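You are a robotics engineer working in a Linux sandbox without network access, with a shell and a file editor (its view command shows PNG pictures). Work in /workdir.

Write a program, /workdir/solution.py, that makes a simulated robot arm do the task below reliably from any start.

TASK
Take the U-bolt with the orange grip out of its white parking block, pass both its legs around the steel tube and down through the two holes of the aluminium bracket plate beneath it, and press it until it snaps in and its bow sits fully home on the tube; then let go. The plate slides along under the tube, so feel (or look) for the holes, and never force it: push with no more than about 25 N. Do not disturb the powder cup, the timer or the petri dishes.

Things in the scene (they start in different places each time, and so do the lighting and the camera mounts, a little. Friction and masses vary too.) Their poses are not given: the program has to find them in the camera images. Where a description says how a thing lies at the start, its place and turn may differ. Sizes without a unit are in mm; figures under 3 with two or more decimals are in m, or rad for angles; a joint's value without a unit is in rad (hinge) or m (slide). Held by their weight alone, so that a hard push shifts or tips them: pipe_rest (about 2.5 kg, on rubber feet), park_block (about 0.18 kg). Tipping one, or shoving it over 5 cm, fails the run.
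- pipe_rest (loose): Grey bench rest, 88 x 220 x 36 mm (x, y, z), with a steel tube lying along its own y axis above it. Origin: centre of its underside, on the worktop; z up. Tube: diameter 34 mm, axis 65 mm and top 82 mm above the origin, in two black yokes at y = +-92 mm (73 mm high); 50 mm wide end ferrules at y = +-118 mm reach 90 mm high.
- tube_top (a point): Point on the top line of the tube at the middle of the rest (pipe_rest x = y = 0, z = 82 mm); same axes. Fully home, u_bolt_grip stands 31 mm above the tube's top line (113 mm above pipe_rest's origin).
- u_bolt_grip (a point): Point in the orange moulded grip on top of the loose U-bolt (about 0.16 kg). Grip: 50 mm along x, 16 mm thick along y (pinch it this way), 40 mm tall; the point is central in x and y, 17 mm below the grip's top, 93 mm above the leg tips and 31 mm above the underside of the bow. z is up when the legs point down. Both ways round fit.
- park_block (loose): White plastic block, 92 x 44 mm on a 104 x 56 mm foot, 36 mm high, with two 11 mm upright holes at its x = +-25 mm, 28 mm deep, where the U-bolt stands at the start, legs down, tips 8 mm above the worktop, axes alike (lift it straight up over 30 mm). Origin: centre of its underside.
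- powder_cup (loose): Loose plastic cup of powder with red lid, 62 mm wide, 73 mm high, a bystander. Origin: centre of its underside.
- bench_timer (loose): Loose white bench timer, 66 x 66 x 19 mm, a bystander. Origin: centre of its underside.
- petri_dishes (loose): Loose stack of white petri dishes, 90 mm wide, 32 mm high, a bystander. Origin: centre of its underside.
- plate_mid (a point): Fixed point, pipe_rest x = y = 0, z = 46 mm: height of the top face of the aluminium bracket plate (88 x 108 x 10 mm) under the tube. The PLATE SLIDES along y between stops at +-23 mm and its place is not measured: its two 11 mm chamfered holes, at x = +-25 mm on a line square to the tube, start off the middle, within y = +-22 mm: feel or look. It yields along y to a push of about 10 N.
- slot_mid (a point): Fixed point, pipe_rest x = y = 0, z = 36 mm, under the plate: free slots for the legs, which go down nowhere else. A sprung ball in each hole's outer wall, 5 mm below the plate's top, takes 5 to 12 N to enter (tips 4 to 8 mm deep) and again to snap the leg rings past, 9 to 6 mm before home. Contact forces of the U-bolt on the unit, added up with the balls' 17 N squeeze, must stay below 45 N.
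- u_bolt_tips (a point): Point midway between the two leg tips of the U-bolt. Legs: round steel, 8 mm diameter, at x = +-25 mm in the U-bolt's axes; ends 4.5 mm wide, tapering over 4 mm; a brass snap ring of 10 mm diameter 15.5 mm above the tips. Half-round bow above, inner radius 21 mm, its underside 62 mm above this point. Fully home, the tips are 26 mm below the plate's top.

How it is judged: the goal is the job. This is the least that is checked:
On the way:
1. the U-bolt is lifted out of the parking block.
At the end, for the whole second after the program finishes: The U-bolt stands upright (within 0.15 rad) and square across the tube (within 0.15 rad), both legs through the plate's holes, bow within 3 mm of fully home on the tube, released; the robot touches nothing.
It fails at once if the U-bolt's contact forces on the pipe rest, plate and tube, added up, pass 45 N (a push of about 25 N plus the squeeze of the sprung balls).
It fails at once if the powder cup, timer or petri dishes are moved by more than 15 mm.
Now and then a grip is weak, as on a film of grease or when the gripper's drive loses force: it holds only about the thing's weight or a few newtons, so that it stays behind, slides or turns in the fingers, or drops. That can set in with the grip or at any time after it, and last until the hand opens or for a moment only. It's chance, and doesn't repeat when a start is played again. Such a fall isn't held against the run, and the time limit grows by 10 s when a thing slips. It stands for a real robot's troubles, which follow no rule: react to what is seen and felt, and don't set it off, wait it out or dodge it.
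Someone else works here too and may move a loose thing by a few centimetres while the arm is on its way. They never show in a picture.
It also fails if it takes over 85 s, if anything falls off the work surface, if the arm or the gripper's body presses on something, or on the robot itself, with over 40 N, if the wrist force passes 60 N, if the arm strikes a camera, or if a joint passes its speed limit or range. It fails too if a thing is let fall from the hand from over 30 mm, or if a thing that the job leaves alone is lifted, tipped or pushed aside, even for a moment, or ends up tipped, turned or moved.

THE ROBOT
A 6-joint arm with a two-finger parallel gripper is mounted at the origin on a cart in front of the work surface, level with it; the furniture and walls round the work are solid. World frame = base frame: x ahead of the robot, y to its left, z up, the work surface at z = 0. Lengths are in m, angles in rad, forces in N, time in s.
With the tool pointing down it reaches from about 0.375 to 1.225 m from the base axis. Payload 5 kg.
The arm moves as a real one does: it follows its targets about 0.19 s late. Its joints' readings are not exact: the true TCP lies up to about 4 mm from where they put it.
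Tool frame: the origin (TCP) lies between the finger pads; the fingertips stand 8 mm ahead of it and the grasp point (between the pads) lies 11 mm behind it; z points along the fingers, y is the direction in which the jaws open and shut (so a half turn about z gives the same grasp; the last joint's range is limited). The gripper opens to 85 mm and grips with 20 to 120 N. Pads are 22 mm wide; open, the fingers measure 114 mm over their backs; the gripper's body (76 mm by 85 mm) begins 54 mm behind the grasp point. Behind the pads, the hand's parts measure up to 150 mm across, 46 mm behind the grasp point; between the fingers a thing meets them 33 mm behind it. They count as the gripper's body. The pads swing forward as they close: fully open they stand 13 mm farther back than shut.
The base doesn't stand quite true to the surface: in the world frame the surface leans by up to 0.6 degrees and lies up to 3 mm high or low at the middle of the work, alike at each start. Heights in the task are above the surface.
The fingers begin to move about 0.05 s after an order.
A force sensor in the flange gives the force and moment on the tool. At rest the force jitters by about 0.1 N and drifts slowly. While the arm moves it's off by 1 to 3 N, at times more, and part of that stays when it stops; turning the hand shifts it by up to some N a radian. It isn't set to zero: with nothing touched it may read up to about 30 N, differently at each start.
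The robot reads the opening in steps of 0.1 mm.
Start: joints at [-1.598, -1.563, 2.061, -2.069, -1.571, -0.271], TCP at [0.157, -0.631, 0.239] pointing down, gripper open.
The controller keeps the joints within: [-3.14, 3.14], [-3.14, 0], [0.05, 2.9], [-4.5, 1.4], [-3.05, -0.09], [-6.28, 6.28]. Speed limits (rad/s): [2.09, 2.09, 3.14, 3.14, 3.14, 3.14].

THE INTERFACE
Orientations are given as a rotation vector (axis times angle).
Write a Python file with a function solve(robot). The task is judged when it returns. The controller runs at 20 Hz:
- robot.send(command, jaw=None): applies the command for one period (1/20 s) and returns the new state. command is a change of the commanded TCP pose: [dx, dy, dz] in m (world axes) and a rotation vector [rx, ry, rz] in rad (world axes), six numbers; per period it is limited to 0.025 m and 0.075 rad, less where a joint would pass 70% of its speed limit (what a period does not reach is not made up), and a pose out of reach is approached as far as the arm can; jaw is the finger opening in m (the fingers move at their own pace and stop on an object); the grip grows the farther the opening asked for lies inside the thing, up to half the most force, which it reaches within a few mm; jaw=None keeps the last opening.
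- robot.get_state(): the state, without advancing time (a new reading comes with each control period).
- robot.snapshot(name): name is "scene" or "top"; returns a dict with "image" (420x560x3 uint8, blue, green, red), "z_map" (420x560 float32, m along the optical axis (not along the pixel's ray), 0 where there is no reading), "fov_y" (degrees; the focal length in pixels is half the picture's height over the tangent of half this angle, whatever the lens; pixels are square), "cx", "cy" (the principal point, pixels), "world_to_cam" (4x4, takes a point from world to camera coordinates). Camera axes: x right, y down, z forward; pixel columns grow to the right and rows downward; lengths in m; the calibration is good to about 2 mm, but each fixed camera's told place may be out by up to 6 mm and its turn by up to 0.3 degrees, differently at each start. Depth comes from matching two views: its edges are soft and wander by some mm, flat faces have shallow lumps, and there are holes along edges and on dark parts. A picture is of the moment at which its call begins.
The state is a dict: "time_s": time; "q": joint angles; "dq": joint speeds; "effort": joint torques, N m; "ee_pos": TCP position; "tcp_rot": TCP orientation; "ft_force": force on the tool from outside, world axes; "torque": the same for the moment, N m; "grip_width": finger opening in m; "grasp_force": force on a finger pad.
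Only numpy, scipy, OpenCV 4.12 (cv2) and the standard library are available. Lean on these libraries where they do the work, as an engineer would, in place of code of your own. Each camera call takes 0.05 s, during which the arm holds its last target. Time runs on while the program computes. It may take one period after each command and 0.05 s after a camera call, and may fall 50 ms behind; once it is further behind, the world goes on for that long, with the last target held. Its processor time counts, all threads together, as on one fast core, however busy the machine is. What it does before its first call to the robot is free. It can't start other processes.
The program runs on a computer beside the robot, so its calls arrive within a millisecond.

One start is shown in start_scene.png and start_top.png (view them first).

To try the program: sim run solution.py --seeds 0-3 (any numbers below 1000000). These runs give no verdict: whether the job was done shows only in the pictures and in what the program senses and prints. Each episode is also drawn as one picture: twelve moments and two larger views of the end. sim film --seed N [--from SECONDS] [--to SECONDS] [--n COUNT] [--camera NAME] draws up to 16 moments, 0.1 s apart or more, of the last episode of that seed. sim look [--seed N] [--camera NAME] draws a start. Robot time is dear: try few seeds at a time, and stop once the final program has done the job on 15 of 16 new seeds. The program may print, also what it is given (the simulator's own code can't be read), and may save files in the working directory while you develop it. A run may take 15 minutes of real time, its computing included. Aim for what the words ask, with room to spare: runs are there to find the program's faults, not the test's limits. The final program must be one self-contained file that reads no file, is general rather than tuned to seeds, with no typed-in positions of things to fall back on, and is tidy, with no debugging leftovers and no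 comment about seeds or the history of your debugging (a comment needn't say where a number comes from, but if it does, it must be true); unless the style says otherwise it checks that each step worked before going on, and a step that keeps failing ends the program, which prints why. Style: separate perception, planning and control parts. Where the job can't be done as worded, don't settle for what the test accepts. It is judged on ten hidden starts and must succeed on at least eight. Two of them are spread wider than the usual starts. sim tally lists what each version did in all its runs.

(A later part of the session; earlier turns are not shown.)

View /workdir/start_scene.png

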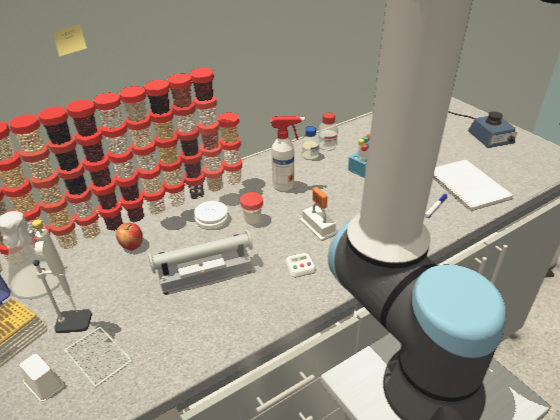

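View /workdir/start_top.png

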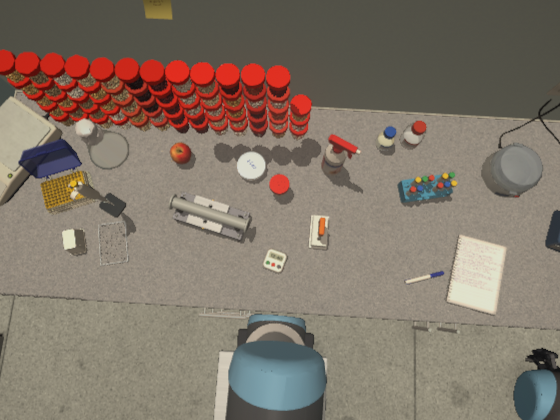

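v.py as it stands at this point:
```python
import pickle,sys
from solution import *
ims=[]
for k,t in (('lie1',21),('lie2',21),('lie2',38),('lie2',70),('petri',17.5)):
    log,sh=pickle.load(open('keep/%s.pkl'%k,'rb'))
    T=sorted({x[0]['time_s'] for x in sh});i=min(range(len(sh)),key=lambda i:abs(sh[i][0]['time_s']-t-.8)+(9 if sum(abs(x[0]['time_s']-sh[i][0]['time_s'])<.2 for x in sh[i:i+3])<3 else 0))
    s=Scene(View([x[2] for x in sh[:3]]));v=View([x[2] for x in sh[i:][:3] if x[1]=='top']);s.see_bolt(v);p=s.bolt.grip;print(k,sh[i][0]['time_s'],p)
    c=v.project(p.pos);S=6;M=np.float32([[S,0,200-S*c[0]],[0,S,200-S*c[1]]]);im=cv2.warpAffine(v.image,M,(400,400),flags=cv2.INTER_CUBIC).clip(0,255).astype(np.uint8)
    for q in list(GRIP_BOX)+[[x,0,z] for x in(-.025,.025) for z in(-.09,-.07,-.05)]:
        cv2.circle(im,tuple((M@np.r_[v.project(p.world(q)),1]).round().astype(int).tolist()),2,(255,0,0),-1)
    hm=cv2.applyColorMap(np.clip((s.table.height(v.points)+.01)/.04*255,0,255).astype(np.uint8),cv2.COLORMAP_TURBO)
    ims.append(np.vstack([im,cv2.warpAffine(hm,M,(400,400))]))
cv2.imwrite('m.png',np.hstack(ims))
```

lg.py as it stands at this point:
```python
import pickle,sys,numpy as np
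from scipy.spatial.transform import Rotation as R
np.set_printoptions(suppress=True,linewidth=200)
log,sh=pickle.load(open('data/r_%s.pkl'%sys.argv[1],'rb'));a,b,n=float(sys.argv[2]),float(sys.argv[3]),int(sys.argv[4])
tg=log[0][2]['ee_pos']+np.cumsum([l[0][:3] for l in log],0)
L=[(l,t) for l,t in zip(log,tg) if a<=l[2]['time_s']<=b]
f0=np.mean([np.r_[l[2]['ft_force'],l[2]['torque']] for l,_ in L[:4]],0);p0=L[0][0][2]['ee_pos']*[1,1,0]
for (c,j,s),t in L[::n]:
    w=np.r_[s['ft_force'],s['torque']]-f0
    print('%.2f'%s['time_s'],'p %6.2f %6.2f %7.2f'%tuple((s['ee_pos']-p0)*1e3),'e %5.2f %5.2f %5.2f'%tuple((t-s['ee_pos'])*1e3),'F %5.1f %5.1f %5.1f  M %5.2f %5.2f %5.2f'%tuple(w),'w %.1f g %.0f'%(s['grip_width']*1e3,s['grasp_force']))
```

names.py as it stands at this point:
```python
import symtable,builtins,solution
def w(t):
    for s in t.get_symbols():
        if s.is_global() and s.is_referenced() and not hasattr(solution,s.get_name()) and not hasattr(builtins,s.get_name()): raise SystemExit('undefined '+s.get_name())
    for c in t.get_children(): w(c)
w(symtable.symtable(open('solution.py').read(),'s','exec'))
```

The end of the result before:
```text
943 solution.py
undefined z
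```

```bash
cd /workdir; sed -i 's/if s.is_global() and/if t.get_name()!="top" and s.is_global() and/' names.py; python3 names.py && python3 v.py && sim run dev.py --seeds 1,6,7 | grep -v drawn
```

```text
lie1 22.7417 Pose(pos=array([0.57924427, 0.03678556, 0.00690898]), yaw=np.float64(3.0617046462565902), lean=np.float64(1.53588974175501))
lie2 22.2167 Pose(pos=array([0.50371811, 0.04987644, 0.0066062 ]), yaw=np.float64(3.4661726025220765), lean=np.float64(1.53588974175501))
lie2 39.35 Pose(pos=array([0.50706352, 0.05035584, 0.00661282]), yaw=np.float64(3.4364905077204804), lean=np.float64(1.53588974175501))
lie2 71.8667 Pose(pos=array([0.58270446, 0.13924803, 0.00687697]), yaw=np.float64(3.149869900832509), lean=np.float64(1.53588974175501))
petri 17.5083 Pose(pos=array([0.74324846, 0.09276571, 0.03943167]), yaw=np.float64(2.6209486345181565), lean=np.float64(1.3637703703915043))
seed 1: ran (64.28 s, 1.68 s of it while the program computed)
  peaks (forces smoothed over 0.04 s; joint_speed as a share of its limit): {'wrist_N': 21.15, 'joint_speed': 0.38}
  printed:
    key 20087 {'drop': 'p[1]>-0.15'}
          [blob 126 px top 0.1170 parked]
      5.0 s  the U-bolt is parked at [ 0.559 -0.284  0.116]
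    INJECT drop at 13.06 [ 0.571 -0.139  0.203]
     14.7 s  failed: the U-bolt is not between the fingers
          [blob 206 px top 0.0191 fallen]
     17.8 s  the U-bolt is fallen at [0.566 0.01  0.007]
     44.8 s  the holes are at [0.588 0.263 0.046]
     58.9 s  pressed 26.1 mm deep with 14.1 N
          [blob 123 px top 0.1297 home]
     62.0 s  the U-bolt is home at [0.585 0.266 0.13 ]
     62.0 s  done; it leans 0.04 rad
seed 6: ran (76.48 s, 1.82 s of it while the program computed)
  peaks (forces smoothed over 0.04 s; joint_speed as a share of its limit): {'wrist_N': 36.84, 'joint_speed': 0.53}
  printed:
    key 91765 {'drop': 'p[1]<0.1'}
          [blob 89 px top 0.1172 parked]
      5.9 s  the U-bolt is parked at [0.555 0.206 0.121]
    INJECT drop at 13.93 [0.558 0.092 0.209]
     15.1 s  failed: the U-bolt is not between the fingers
          [blob 182 px top 0.0195 fallen]
     17.1 s  the U-bolt is fallen at [ 0.58  -0.06   0.012]
     46.8 s  the holes are at [ 0.553 -0.187  0.051]
     57.0 s  pressed -1.3 mm deep with 16.4 N
     59.5 s  missed the holes; feeling for them
     61.5 s  centring, play 8.5 mm
     71.2 s  pressed 23.8 mm deep with 15.3 N
          [blob 81 px top 0.1297 home]
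     74.2 s  the U-bolt is home at [ 0.552 -0.18   0.135]
     74.2 s  done; it leans 0.08 rad
seed 7: stopped at 95.01 s: out of time (95.01 s, 1.3 s of it while the program computed)
  peaks (forces smoothed over 0.04 s; joint_speed as a share of its limit): {'wrist_N': 37.45, 'joint_speed': 0.58}
  printed:
    key 55152 {'drop': 'p[1]>0.0'}
          [blob 131 px top 0.1157 parked]
      5.0 s  the U-bolt is parked at [ 0.571 -0.26   0.116]
     10.1 s  the grip is weak (12 N); gripping again
    INJECT drop at 14.79 [0.517 0.011 0.207]
     15.9 s  failed: the U-bolt is not between the fingers
          [blob 206 px top 0.0196 fallen]
     18.9 s  the U-bolt is fallen at [0.504 0.142 0.007]
     48.1 s  the holes are at [0.46  0.294 0.045]
     62.6 s  pressed 32.1 mm deep with 8.6 N
     64.9 s  missed the holes; feeling for them
     70.1 s  failed: the legs do not straddle the tube
     73.4 s  the holes are at [0.46  0.294 0.045]
     87.9 s  pressed 32.0 mm deep with 7.5 N
     90.1 s  missed the holes; feeling for them
3 run
```

```bash
cd /workdir; cat > pk.py <<'E'
import pickle,sys,numpy as np
for k in sys.argv[1:]:
    log,sh=pickle.load(open('data/r_%s.pkl'%k,'rb'));F=np.array([l[2]['ft_force'] for l in log]);from scipy.ndimage import median_filter
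    d=np.linalg.norm(F-median_filter(F,(121,1)),axis=1)
    print(k,[(round(log[i][2]['time_s'],1),round(d[i]),round(log[i][2]['ee_pos'][2]*1000),round(log[i][2]['grip_width']*1000)) for i in range(1,len(d)-1) if d[i]>10 and d[i]==d[max(0,i-10):i+10].max()])
E
python3 pk.py 20087 91765 55152; python3 lg.py 55152 53 63 5; sim film --seed 7 --from 26 --to 64 --n 16
```

```text
20087 [(24.9, 24, 3, 64), (33.4, 16, 9, 49), (37.5, 20, 8, 64), (58.9, 13, 113, 49)]
91765 [(24.1, 39, 3, 64), (35.3, 18, 8, 49), (39.3, 32, 8, 64), (57.1, 16, 139, 49), (71.2, 13, 113, 49)]
55152 [(25.9, 41, 3, 64), (27.1, 11, 9, 49), (37.0, 13, 9, 49), (40.8, 18, 9, 64), (62.7, 12, 104, 48), (88.0, 11, 104, 48)]
53.03 p   0.00   0.00  161.74 e  0.10  0.02 -1.65 F  -0.0  -0.2  -0.1  M -0.01  0.00 -0.00 w 48.2 g 67
53.28 p  -0.01   0.01  159.25 e  0.11  0.01 -1.63 F  -0.3  -0.1   0.3  M  0.01  0.01  0.01 w 48.2 g 67
53.53 p  -0.01   0.01  156.78 e  0.12  0.01 -1.63 F   0.0  -0.1   0.4  M  0.00  0.00 -0.00 w 48.2 g 67
53.78 p   0.01  -0.00  154.32 e  0.10  0.02 -1.65 F  -0.2  -0.5   0.6  M  0.01 -0.00  0.01 w 48.2 g 67
54.03 p  -0.02   0.01  151.83 e  0.12  0.01 -1.63 F   0.2  -0.2   0.5  M -0.00  0.01 -0.00 w 48.2 g 67
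54.28 p   0.01  -0.00  149.38 e  0.10  0.02 -1.65 F   0.2  -0.3  -0.1  M -0.02  0.00  0.00 w 48.2 g 67
54.53 p  -0.00   0.00  146.90 e  0.11  0.01 -1.64 F   0.1  -0.2   0.3  M -0.00  0.01 -0.00 w 48.2 g 67
54.78 p   0.00   0.01  144.44 e  0.10  0.01 -1.65 F   0.1  -0.5  -0.3  M -0.01 -0.00  0.02 w 48.2 g 67
55.03 p  -0.01   0.01  141.96 e  0.11  0.00 -1.65 F   0.2  -0.5  -0.2  M -0.01  0.01  0.01 w 48.2 g 67
55.28 p   0.01  -0.00  139.49 e  0.10  0.02 -1.65 F   0.4  -0.4   0.1  M -0.01 -0.00  0.00 w 48.2 g 67
55.53 p  -0.02   0.01  137.26 e  0.13  0.01 -0.91 F   0.5  -0.0   0.1  M  0.00  0.01  0.00 w 48.2 g 67
55.78 p  -0.01   0.01  135.88 e  0.11  0.00 -0.79 F   0.6  -0.0   0.1  M  0.01 -0.01 -0.01 w 48.2 g 67
56.03 p   0.01   0.01  134.63 e  0.09  0.01 -0.79 F   0.2  -0.3  -0.2  M -0.01 -0.00  0.01 w 48.2 g 67
56.28 p  -0.00   0.01  133.38 e  0.11  0.00 -0.79 F   0.1  -0.4   0.4  M -0.00  0.00  0.00 w 48.2 g 67
56.53 p  -0.00   0.01  132.12 e  0.11  0.01 -0.78 F   0.2  -0.5   0.1  M -0.01  0.00  0.01 w 48.2 g 67
56.78 p  -0.01   0.01  130.88 e  0.12  0.00 -0.78 F   0.0  -0.3   0.3  M -0.00  0.01 -0.00 w 48.2 g 67
57.03 p  -0.02   0.01  129.61 e  0.12  0.00 -0.77 F   0.5  -0.4   0.4  M  0.01  0.00  0.00 w 48.2 g 67
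57.28 p   0.00   0.00  128.39 e  0.10  0.01 -0.79 F   0.3  -0.0   0.4  M  0.01 -0.01 -0.01 w 48.2 g 67
57.53 p  -0.01   0.01  127.12 e  0.11  0.01 -0.77 F   0.3  -0.3   0.2  M -0.01 -0.01 -0.01 w 48.2 g 67
57.78 p   0.00   0.01  125.88 e  0.10  0.01 -0.78 F   0.4   0.0   0.2  M  0.01  0.00 -0.01 w 48.2 g 67
58.03 p  -0.00   0.00  124.62 e  0.11  0.01 -0.77 F   0.1  -0.3   0.1  M -0.00 -0.00 -0.01 w 48.2 g 67
58.28 p  -0.01   0.00  123.38 e  0.11  0.01 -0.78 F   0.1  -0.1   0.2  M  0.01  0.00  0.02 w 48.2 g 67
58.53 p  -0.01   0.01  122.12 e  0.11  0.00 -0.77 F   0.2  -0.6   0.4  M  0.00 -0.01  0.01 w 48.2 g 67
58.78 p   0.01   0.00  120.88 e  0.10  0.01 -0.78 F   0.1  -0.5  -0.0  M -0.02 -0.01  0.00 w 48.2 g 67
59.03 p   0.01   0.00  119.64 e  0.09  0.01 -0.79 F   0.2  -0.0   0.1  M  0.01 -0.00  0.01 w 48.2 g 67
59.28 p   0.00   0.01  118.38 e  0.10  0.01 -0.79 F  -0.2  -0.5   0.5  M  0.01  0.01 -0.01 w 48.2 g 67
59.53 p  -0.02   0.01  117.12 e  0.12  0.00 -0.77 F   0.0  -0.4   0.4  M  0.01  0.00  0.00 w 48.2 g 67
59.78 p  -0.00   0.01  115.87 e  0.11  0.01 -0.77 F   0.2  -0.2   0.3  M  0.00 -0.01  0.01 w 48.2 g 67
60.03 p   0.00   0.01  114.63 e  0.10  0.01 -0.79 F   0.4  -0.5   0.4  M  0.00  0.00 -0.00 w 48.2 g 67
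60.28 p  -0.00   0.01  113.39 e  0.11  0.00 -0.74 F   0.4  -0.4   0.4  M -0.01 -0.00 -0.01 w 48.2 g 67
60.53 p  -0.01   0.01  112.27 e  0.12  0.01 -0.59 F   0.5  -0.4   0.2  M -0.00  0.01  0.01 w 48.2 g 67
60.78 p  -0.00   0.01  111.29 e  0.11  0.01 -0.60 F   0.3  -0.2  -0.1  M -0.00  0.01  0.00 w 48.2 g 67
61.03 p  -0.01   0.01  110.29 e  0.11  0.00 -0.60 F   0.1  -0.5   0.2  M  0.00 -0.00  0.00 w 48.2 g 67
61.28 p   0.01   0.00  109.30 e  0.10  0.01 -0.61 F   0.1  -0.6  -0.0  M -0.02  0.00  0.01 w 48.2 g 67
61.53 p  -0.00   0.01  108.31 e  0.11  0.00 -0.61 F   0.2  -0.2   0.1  M  0.00 -0.00 -0.00 w 48.2 g 67
61.78 p   0.00   0.00  107.32 e  0.10  0.01 -0.61 F   0.4  -0.6  -0.4  M -0.01 -0.01 -0.00 w 48.2 g 67
62.03 p   0.00  -0.00  106.31 e  0.11  0.02 -0.61 F   0.5  -0.2  -0.1  M -0.01 -0.00  0.00 w 48.2 g 67
62.28 p  -0.01   0.01  105.30 e  0.12  0.01 -0.60 F   0.4  -0.4   0.2  M -0.00  0.00 -0.01 w 48.2 g 67
62.53 p   0.12   0.03  104.46 e -0.02 -0.02 -0.70 F  -0.7  -1.2   5.2  M  0.86  0.10  0.23 w 48.2 g 67
62.78 p   0.44   0.08  104.15 e -0.35 -0.08 -0.16 F  -2.1  -1.1  11.2  M  2.03  0.17  0.47 w 48.2 g 68
picture: /workdir/pics/part_2_7.png
```

View /workdir/pics/part_2_7.png

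```bash
cd /workdir; python3 lg.py 55152 24.9 27.6 1; python3 lg.py 55152 40 47 3
```

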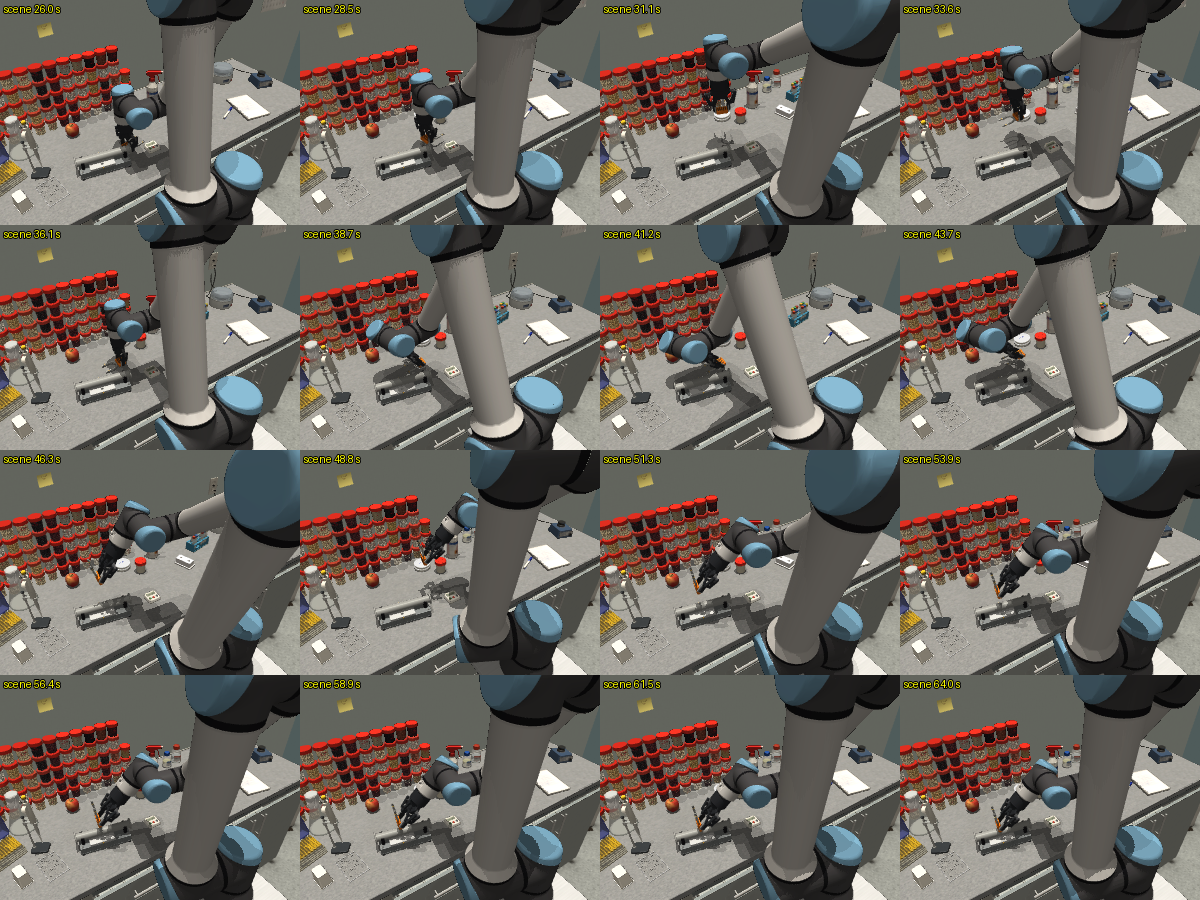

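```text
24.90 p   0.00   0.00   10.33 e -0.00  0.00 -1.41 F  -0.0  -0.1  -0.2  M -0.00  0.00 -0.00 w 64.0 g 0
24.95 p   0.00   0.00    9.95 e -0.00 -0.00 -1.42 F   0.1   0.1   0.2  M  0.00 -0.01  0.00 w 64.0 g 0
25.00 p  -0.01   0.00    9.54 e  0.00 -0.00 -1.41 F   0.1   0.1   0.1  M -0.00  0.00  0.00 w 64.0 g 0
25.05 p  -0.01  -0.00    9.14 e  0.01  0.00 -1.41 F  -0.3  -0.2  -0.1  M  0.01  0.00 -0.00 w 64.0 g 0
25.10 p   0.01  -0.00    8.76 e -0.01  0.00 -1.42 F  -0.2  -0.0   0.3  M  0.00  0.01  0.00 w 64.0 g 0
25.15 p  -0.00   0.00    8.35 e  0.00 -0.00 -1.41 F  -0.4   0.1   0.2  M -0.00  0.01 -0.00 w 64.0 g 0
25.20 p  -0.00   0.00    7.96 e  0.00 -0.00 -1.42 F  -0.0   0.2   0.2  M  0.00  0.02 -0.01 w 64.0 g 0
25.25 p  -0.01  -0.00    7.56 e  0.01  0.00 -1.41 F  -0.2   0.4   0.3  M  0.01  0.01 -0.01 w 64.0 g 0
25.30 p  -0.02  -0.00    7.16 e  0.02  0.00 -1.40 F  -0.2   0.1   0.2  M  0.01  0.02  0.01 w 64.0 g 0
25.35 p   0.01   0.00    6.78 e -0.01 -0.00 -1.42 F   0.0   0.3   0.4  M  0.01 -0.00 -0.01 w 64.0 g 0
25.40 p   0.00   0.01    6.38 e -0.00 -0.00 -1.41 F   0.1   0.2   0.5  M  0.01  0.00  0.01 w 64.0 g 0
25.45 p   0.01  -0.00    5.99 e -0.01  0.00 -1.43 F  -0.1   0.2   0.6  M -0.00  0.00 -0.01 w 64.0 g 0
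25.50 p   0.00   0.01    5.58 e -0.00 -0.01 -1.41 F  -0.1   0.2   0.5  M  0.01 -0.00  0.01 w 64.0 g 0
25.55 p   0.01  -0.01    5.19 e -0.01  0.01 -1.41 F  -0.3   0.0   0.6  M -0.01 -0.02  0.00 w 64.0 g 0
25.60 p  -0.00  -0.01    4.79 e  0.00  0.01 -1.41 F  -0.3   0.1   0.5  M  0.00  0.01  0.02 w 64.0 g 0
25.65 p  -0.00  -0.01    4.39 e  0.00  0.01 -1.41 F  -0.3  -0.2   0.3  M -0.01  0.02  0.00 w 64.0 g 0
25.70 p   0.01   0.00    4.00 e -0.01 -0.00 -1.41 F  -0.0   0.1   0.5  M  0.00 -0.01  0.00 w 64.0 g 0
25.75 p  -0.00  -0.00    3.60 e -0.00  0.00 -1.41 F  -1.0   0.2   4.2  M  0.04  0.08  0.00 w 64.0 g 2
25.80 p   0.13  -0.01    3.41 e -0.12  0.02  0.19 F -16.3   0.3  36.4  M -0.09  4.83 -0.03 w 64.0 g 18
25.85 p   0.13  -0.01    3.41 e -0.13  0.02  0.19 F -17.1  -0.1  36.6  M -0.17  5.22 -0.04 w 64.0 g 18
25.90 p   0.10  -0.00    3.51 e -0.09  0.01  0.09 F -10.8  -0.2  21.8  M -0.18  3.21 -0.03 w 64.0 g 11
25.95 p   0.07  -0.00    3.57 e -0.06  0.01  0.04 F  -6.7  -0.3  12.5  M -0.14  1.88 -0.01 w 64.0 g 6
26.00 p   0.04   0.00    3.60 e -0.03  0.01  0.62 F  -4.0  -0.3   7.4  M -0.12  1.12 -0.01 w 64.0 g 4
26.05 p   0.00  -0.00    3.66 e  0.00  0.01  2.43 F  -0.3   0.1  -0.1  M -0.00  0.02  0.00 w 64.0 g 0
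26.10 p  -0.04   0.01    4.00 e  0.05 -0.00  3.96 F  -0.2  -0.0  -0.3  M  0.01  0.01 -0.01 w 64.0 g 0
26.15 p  -0.05   0.00    4.80 e  0.06  0.01  3.77 F  -0.6   0.2  -0.4  M  0.02  0.02  0.00 w 64.0 g 0
26.20 p  -0.03   0.01    5.86 e  0.04  0.00  2.71 F  -0.5   0.4  -0.4  M  0.01  0.03  0.01 w 64.0 g 0
26.25 p   0.01   0.00    6.80 e -0.01  0.01  1.78 F  -0.6   0.3  -0.5  M  0.01  0.02 -0.00 w 64.0 g 0
26.30 p   0.05   0.00    7.49 e -0.04  0.00  1.08 F  -0.7   0.3  -0.7  M  0.00  0.03  0.01 w 64.0 g 0
26.35 p   0.03   0.01    7.92 e -0.03  0.00  0.66 F  -0.4   0.4  -0.4  M  0.01  0.01  0.00 w 64.0 g 0
26.40 p   0.04   0.00    8.19 e -0.03  0.01  0.39 F  -0.3   0.4  -0.4  M  0.02  0.01  0.00 w 64.0 g 0
26.45 p   0.05   0.00    8.36 e -0.05  0.01  0.21 F  -0.4   0.5  -0.5  M  0.01  0.01  0.00 w 64.0 g 0
26.50 p   0.02   0.00    8.44 e -0.01  0.00  0.13 F  -0.2   0.3  -0.4  M  0.02  0.02  0.00 w 62.6 g 0
26.55 p   0.02   0.01    8.49 e -0.01  0.00  0.09 F  -0.3   0.4  -0.4  M  0.02  0.02  0.00 w 61.1 g 0
26.60 p   0.02   0.00    8.53 e -0.01  0.01  0.05 F  -0.2   0.4  -0.5  M  0.02  0.01  0.00 w 59.7 g 0
26.65 p   0.01   0.01    8.54 e -0.00 -0.00  0.03 F  -0.2   0.4  -0.6  M  0.01  0.01  0.01 w 58.2 g 0
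26.70 p   0.01   0.01    8.56 e -0.01 -0.00  0.02 F  -0.2   0.3  -0.4  M  0.01  0.02  0.00 w 56.7 g 0
26.75 p   0.02   0.00    8.57 e -0.01  0.01  0.01 F  -0.2   0.5  -0.5  M  0.01  0.02  0.01 w 55.3 g 0
26.80 p  -0.00  -0.00    8.55 e  0.01  0.01  0.02 F  -0.0   0.4  -0.7  M  0.02  0.02 -0.00 w 53.8 g 0
26.85 p  -0.03   0.00    8.55 e  0.04  0.01  0.02 F  -0.9   0.7   0.1  M  0.02  0.22 -0.00 w 52.3 g 0
26.90 p  -0.03   0.01    8.55 e  0.04  0.00  0.02 F  -0.5   0.2  -0.1  M  0.02  0.17  0.00 w 50.9 g 0
26.95 p   0.00   0.01    8.59 e  0.00 -0.01 -0.02 F  -2.1   0.6   3.2  M  0.03  0.65 -0.04 w 49.7 g 18
27.00 p   0.13   0.01    8.70 e -0.12 -0.00 -0.13 F  -3.8   0.5   9.2  M -0.11  1.14 -0.07 w 48.9 g 51
27.05 p   0.17   0.00    8.77 e -0.17  0.00 -0.01 F  -4.1   0.5   9.9  M -0.11  1.25 -0.08 w 48.6 g 62
27.10 p   0.16  -0.01    8.79 e -0.15  0.02  0.20 F  -3.6   0.3   8.5  M -0.14  1.05 -0.08 w 48.6 g 61
27.15 p   0.17  -0.01    8.87 e -0.17  0.02  0.28 F  -2.2  -0.1   6.1  M -0.20  0.69 -0.04 w 48.6 g 61
27.20 p   0.16  -0.02    8.94 e -0.15  0.03  0.20 F  -0.9  -0.5   2.8  M -0.24  0.25 -0.01 w 48.6 g 61
27.25 p   0.15  -0.04    9.03 e -0.14  0.04  0.12 F   0.4  -0.2   0.2  M -0.16 -0.06  0.01 w 48.6 g 61
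27.30 p   0.13  -0.02    9.08 e -0.12  0.03  0.06 F   0.5  -0.1  -0.9  M -0.03 -0.09  0.02 w 48.6 g 62
27.35 p   0.05  -0.00    9.08 e -0.04  0.01  0.44 F   0.4   0.3  -1.2  M -0.00 -0.09  0.02 w 48.6 g 62
27.40 p   0.00   0.01    9.13 e  0.00  0.00  1.49 F   0.2   0.2  -1.9  M  0.03 -0.02  0.00 w 48.6 g 62
27.45 p  -0.13   0.01    9.30 e  0.13 -0.00  3.15 F  -0.2   0.3  -2.6  M  0.06  0.03  0.00 w 48.6 g 62
27.50 p  -0.17   0.02    9.84 e  0.18 -0.01  5.19 F  -0.2   0.5  -2.7  M  0.06  0.02 -0.00 w 48.6 g 62
27.55 p  -0.19   0.00   10.89 e  0.19  0.00  7.08 F  -0.1   0.1  -2.7  M  0.05  0.03  0.00 w 48.6 g 62
27.60 p  -0.20   0.01   12.47 e  0.20  0.00  8.44 F  -0.3   0.2  -2.5  M  0.05  0.02 -0.00 w 48.6 g 62
40.00 p   0.00   0.00   14.25 e -0.01  0.01 -1.41 F  -0.2  -0.1  -0.1  M  0.00  0.01 -0.01 w 64.0 g 0
40.15 p  -0.02   0.01   13.06 e  0.02  0.00 -1.40 F   0.0   0.2  -0.1  M  0.01 -0.01  0.00 w 64.0 g 0
40.30 p  -0.01  -0.01   11.88 e  0.01  0.02 -1.40 F  -0.2  -0.0  -0.2  M -0.00  0.00 -0.00 w 64.0 g 0
40.45 p  -0.01   0.00   10.70 e  0.01  0.00 -1.40 F  -0.1   0.0  -0.2  M  0.00 -0.00 -0.01 w 64.0 g 0
40.60 p  -0.01   0.01    9.54 e -0.00 -0.01 -1.42 F   0.1  -0.1  -0.7  M -0.02 -0.01  0.01 w 64.0 g 0
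40.75 p   0.09  -0.02    8.54 e -0.09  0.03  0.21 F  -6.2   2.3  14.8  M -2.45  1.51 -1.27 w 64.0 g 8
40.90 p   0.05   0.02    8.70 e -0.05 -0.00  0.06 F  -2.2   0.4   5.3  M -1.02  0.65 -0.48 w 64.0 g 3
41.05 p  -0.04   0.01    9.14 e  0.04  0.01  3.95 F   0.2  -0.3  -0.8  M  0.02  0.01  0.00 w 64.0 g 0
41.20 p   0.00   0.02   11.93 e  0.00 -0.00  1.77 F   0.2  -0.4  -0.3  M -0.03 -0.01 -0.00 w 64.0 g 0
41.35 p   0.03   0.04   13.31 e -0.03 -0.02  0.39 F  -0.1  -0.2  -0.4  M -0.01  0.01 -0.00 w 64.0 g 0
41.50 p   0.01   0.02   13.63 e -0.00 -0.00  0.07 F   0.0  -0.2  -0.3  M -0.00  0.01 -0.02 w 61.1 g 0
41.65 p   0.01   0.01   13.69 e -0.01 -0.00  0.01 F  -0.1   0.0  -0.3  M -0.00 -0.01 -0.00 w 56.7 g 0
41.80 p  -0.01   0.01   13.69 e  0.02  0.00  0.01 F  -0.1  -0.1  -0.3  M  0.01 -0.01 -0.01 w 52.3 g 0
41.95 p   0.14   0.03   13.86 e -0.14 -0.02 -0.16 F  -1.8   1.2   4.5  M -0.65  0.36 -0.30 w 48.8 g 49
42.10 p   0.17   0.06   13.92 e -0.17 -0.05 -0.20 F  -1.5   1.2   4.5  M -0.67  0.32 -0.28 w 48.5 g 62
42.25 p   0.18   0.05   13.91 e -0.18 -0.04 -0.18 F   0.1   0.3   1.8  M -0.36 -0.07  0.02 w 48.5 g 63
42.40 p   0.01   0.01   14.00 e -0.01  0.00  3.03 F  -0.1  -0.1  -2.1  M  0.23 -0.03  0.03 w 49.0 g 39
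42.55 p  -0.18  -0.02   17.04 e  0.18  0.04  8.45 F  -0.1  -0.2  -2.4  M  0.31 -0.00 -0.00 w 49.0 g 37
42.70 p  -0.12   0.00   24.13 e  0.12  0.01 10.19 F   0.3   0.2  -2.6  M  0.30  0.00 -0.00 w 48.2 g 67
42.85 p  -0.07   0.02   32.59 e  0.07 -0.01 10.55 F  -0.5  -0.4  -2.4  M  0.28  0.00  0.00 w 48.2 g 67
43.00 p  -0.08   0.01   41.34 e  0.08  0.00 10.63 F  -0.1   0.2  -2.2  M  0.29  0.01 -0.01 w 48.2 g 67
43.15 p  -0.07   0.02   50.15 e  0.07 -0.01 10.27 F   0.3  -0.1  -2.3  M  0.30  0.01 -0.01 w 48.2 g 67
43.30 p  -0.02   0.05   58.17 e  0.02 -0.03  5.56 F   0.2  -0.4  -1.9  M  0.25  0.01  0.00 w 48.2 g 67
43.45 p  -0.01   0.02   62.31 e  0.01 -0.01  1.42 F  -0.0  -0.4  -2.1  M  0.26  0.02 -0.00 w 48.2 g 67
43.60 p  -0.13  -0.00   63.94 e  0.13  0.02  7.64 F  -0.3   0.1  -3.5  M  0.35  0.00 -0.01 w 48.2 g 67
43.75 p  -0.26  -0.05   71.71 e  0.26  0.07 20.96 F   0.4   0.3  -2.8  M  0.38 -0.02 -0.01 w 48.2 g 67
43.90 p  -0.07   0.01   89.40 e  0.07  0.00 25.72 F   0.3  -0.5  -3.2  M  0.32 -0.00  0.00 w 48.2 g 67
44.05 p   0.09   0.06  110.85 e -0.09 -0.05 26.72 F  -0.1   0.1  -2.7  M  0.29  0.01  0.00 w 48.2 g 67
44.20 p   0.14   0.09  133.09 e -0.14 -0.07 26.93 F   0.2  -0.1  -3.1  M  0.30 -0.01 -0.01 w 48.2 g 67
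44.35 p   0.14   0.07  155.48 e -0.14 -0.06 27.00 F  -0.8  -0.3  -1.5  M  0.29 -0.00 -0.02 w 48.2 g 67
44.50 p   0.16   0.06  177.93 e -0.16 -0.05 25.63 F  -0.4   0.1  -2.3  M  0.29 -0.00 -0.00 w 48.2 g 67
44.65 p   0.22   0.11  198.00 e -0.22 -0.10 13.41 F  -0.4   0.1  -1.3  M  0.20  0.00 -0.01 w 48.2 g 67
44.80 p  -0.03   0.27  208.10 e -2.15  2.44  3.32 F   0.2   0.2  -2.0  M  0.25 -0.02  0.02 w 48.2 g 67
44.95 p  -2.47   2.88  210.43 e -6.29  7.92  0.99 F  -0.4  -0.4  -2.4  M  0.23 -0.03  0.04 w 48.2 g 67
45.10 p  -8.61   9.90  210.71 e -11.08 14.38  0.71 F   0.3  -0.2  -2.5  M  0.09 -0.03  0.02 w 48.2 g 67
45.25 p -18.85  21.69  210.39 e -13.69 18.41  1.03 F   0.6  -0.2  -1.4  M -0.19 -0.03  0.01 w 48.2 g 67
45.40 p -31.09  36.38  210.15 e -14.29 19.53  1.27 F   0.2  -0.0  -1.5  M -0.53 -0.01 -0.02 w 48.2 g 67
45.55 p -43.79  52.06  209.97 e -14.42 19.67  1.45 F   0.3  -1.5  -2.2  M -0.92  0.03 -0.03 w 48.2 g 67
45.70 p -56.58  68.00  209.86 e -14.47 19.56  1.56 F   0.3  -2.3  -2.0  M -1.29  0.05 -0.04 w 48.2 g 67
45.85 p -69.40  84.03  209.78 e -14.49 19.34  1.64 F   0.3  -1.5  -1.8  M -1.68  0.10 -0.02 w 48.2 g 67
46.00 p -82.25 100.11  209.70 e -14.47 19.09  1.72 F   0.0  -1.2  -0.7  M -2.04  0.15 -0.04 w 48.2 g 67
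46.15 p -95.10 116.17  209.65 e -13.69 17.88  1.77 F   0.3  -1.5  -2.0  M -2.36  0.20 -0.06 w 48.2 g 67
46.30 p -106.84 130.83  209.78 e -9.97 13.11  1.64 F  -0.3  -2.1  -2.7  M -2.64  0.29 -0.04 w 48.2 g 67
46.45 p -115.16 141.30  210.28 e -5.30  7.13  1.14 F   0.1  -2.0  -2.7  M -2.84  0.32 -0.04 w 48.2 g 67
46.60 p -119.32 146.63  210.76 e -1.38  2.11 -1.38 F   0.2  -2.2  -3.2  M -2.89  0.34 -0.05 w 48.2 g 67
46.75 p -120.49 148.23  209.24 e  0.13 -0.26 -1.87 F   0.1  -2.0  -2.9  M -2.93  0.32 -0.07 w 48.2 g 67
46.90 p -120.06 146.87  207.68 e  4.82 -10.46 -0.03 F  -0.8  -1.0  -3.3  M -2.86  0.35 -0.03 w 48.2 g 67
```

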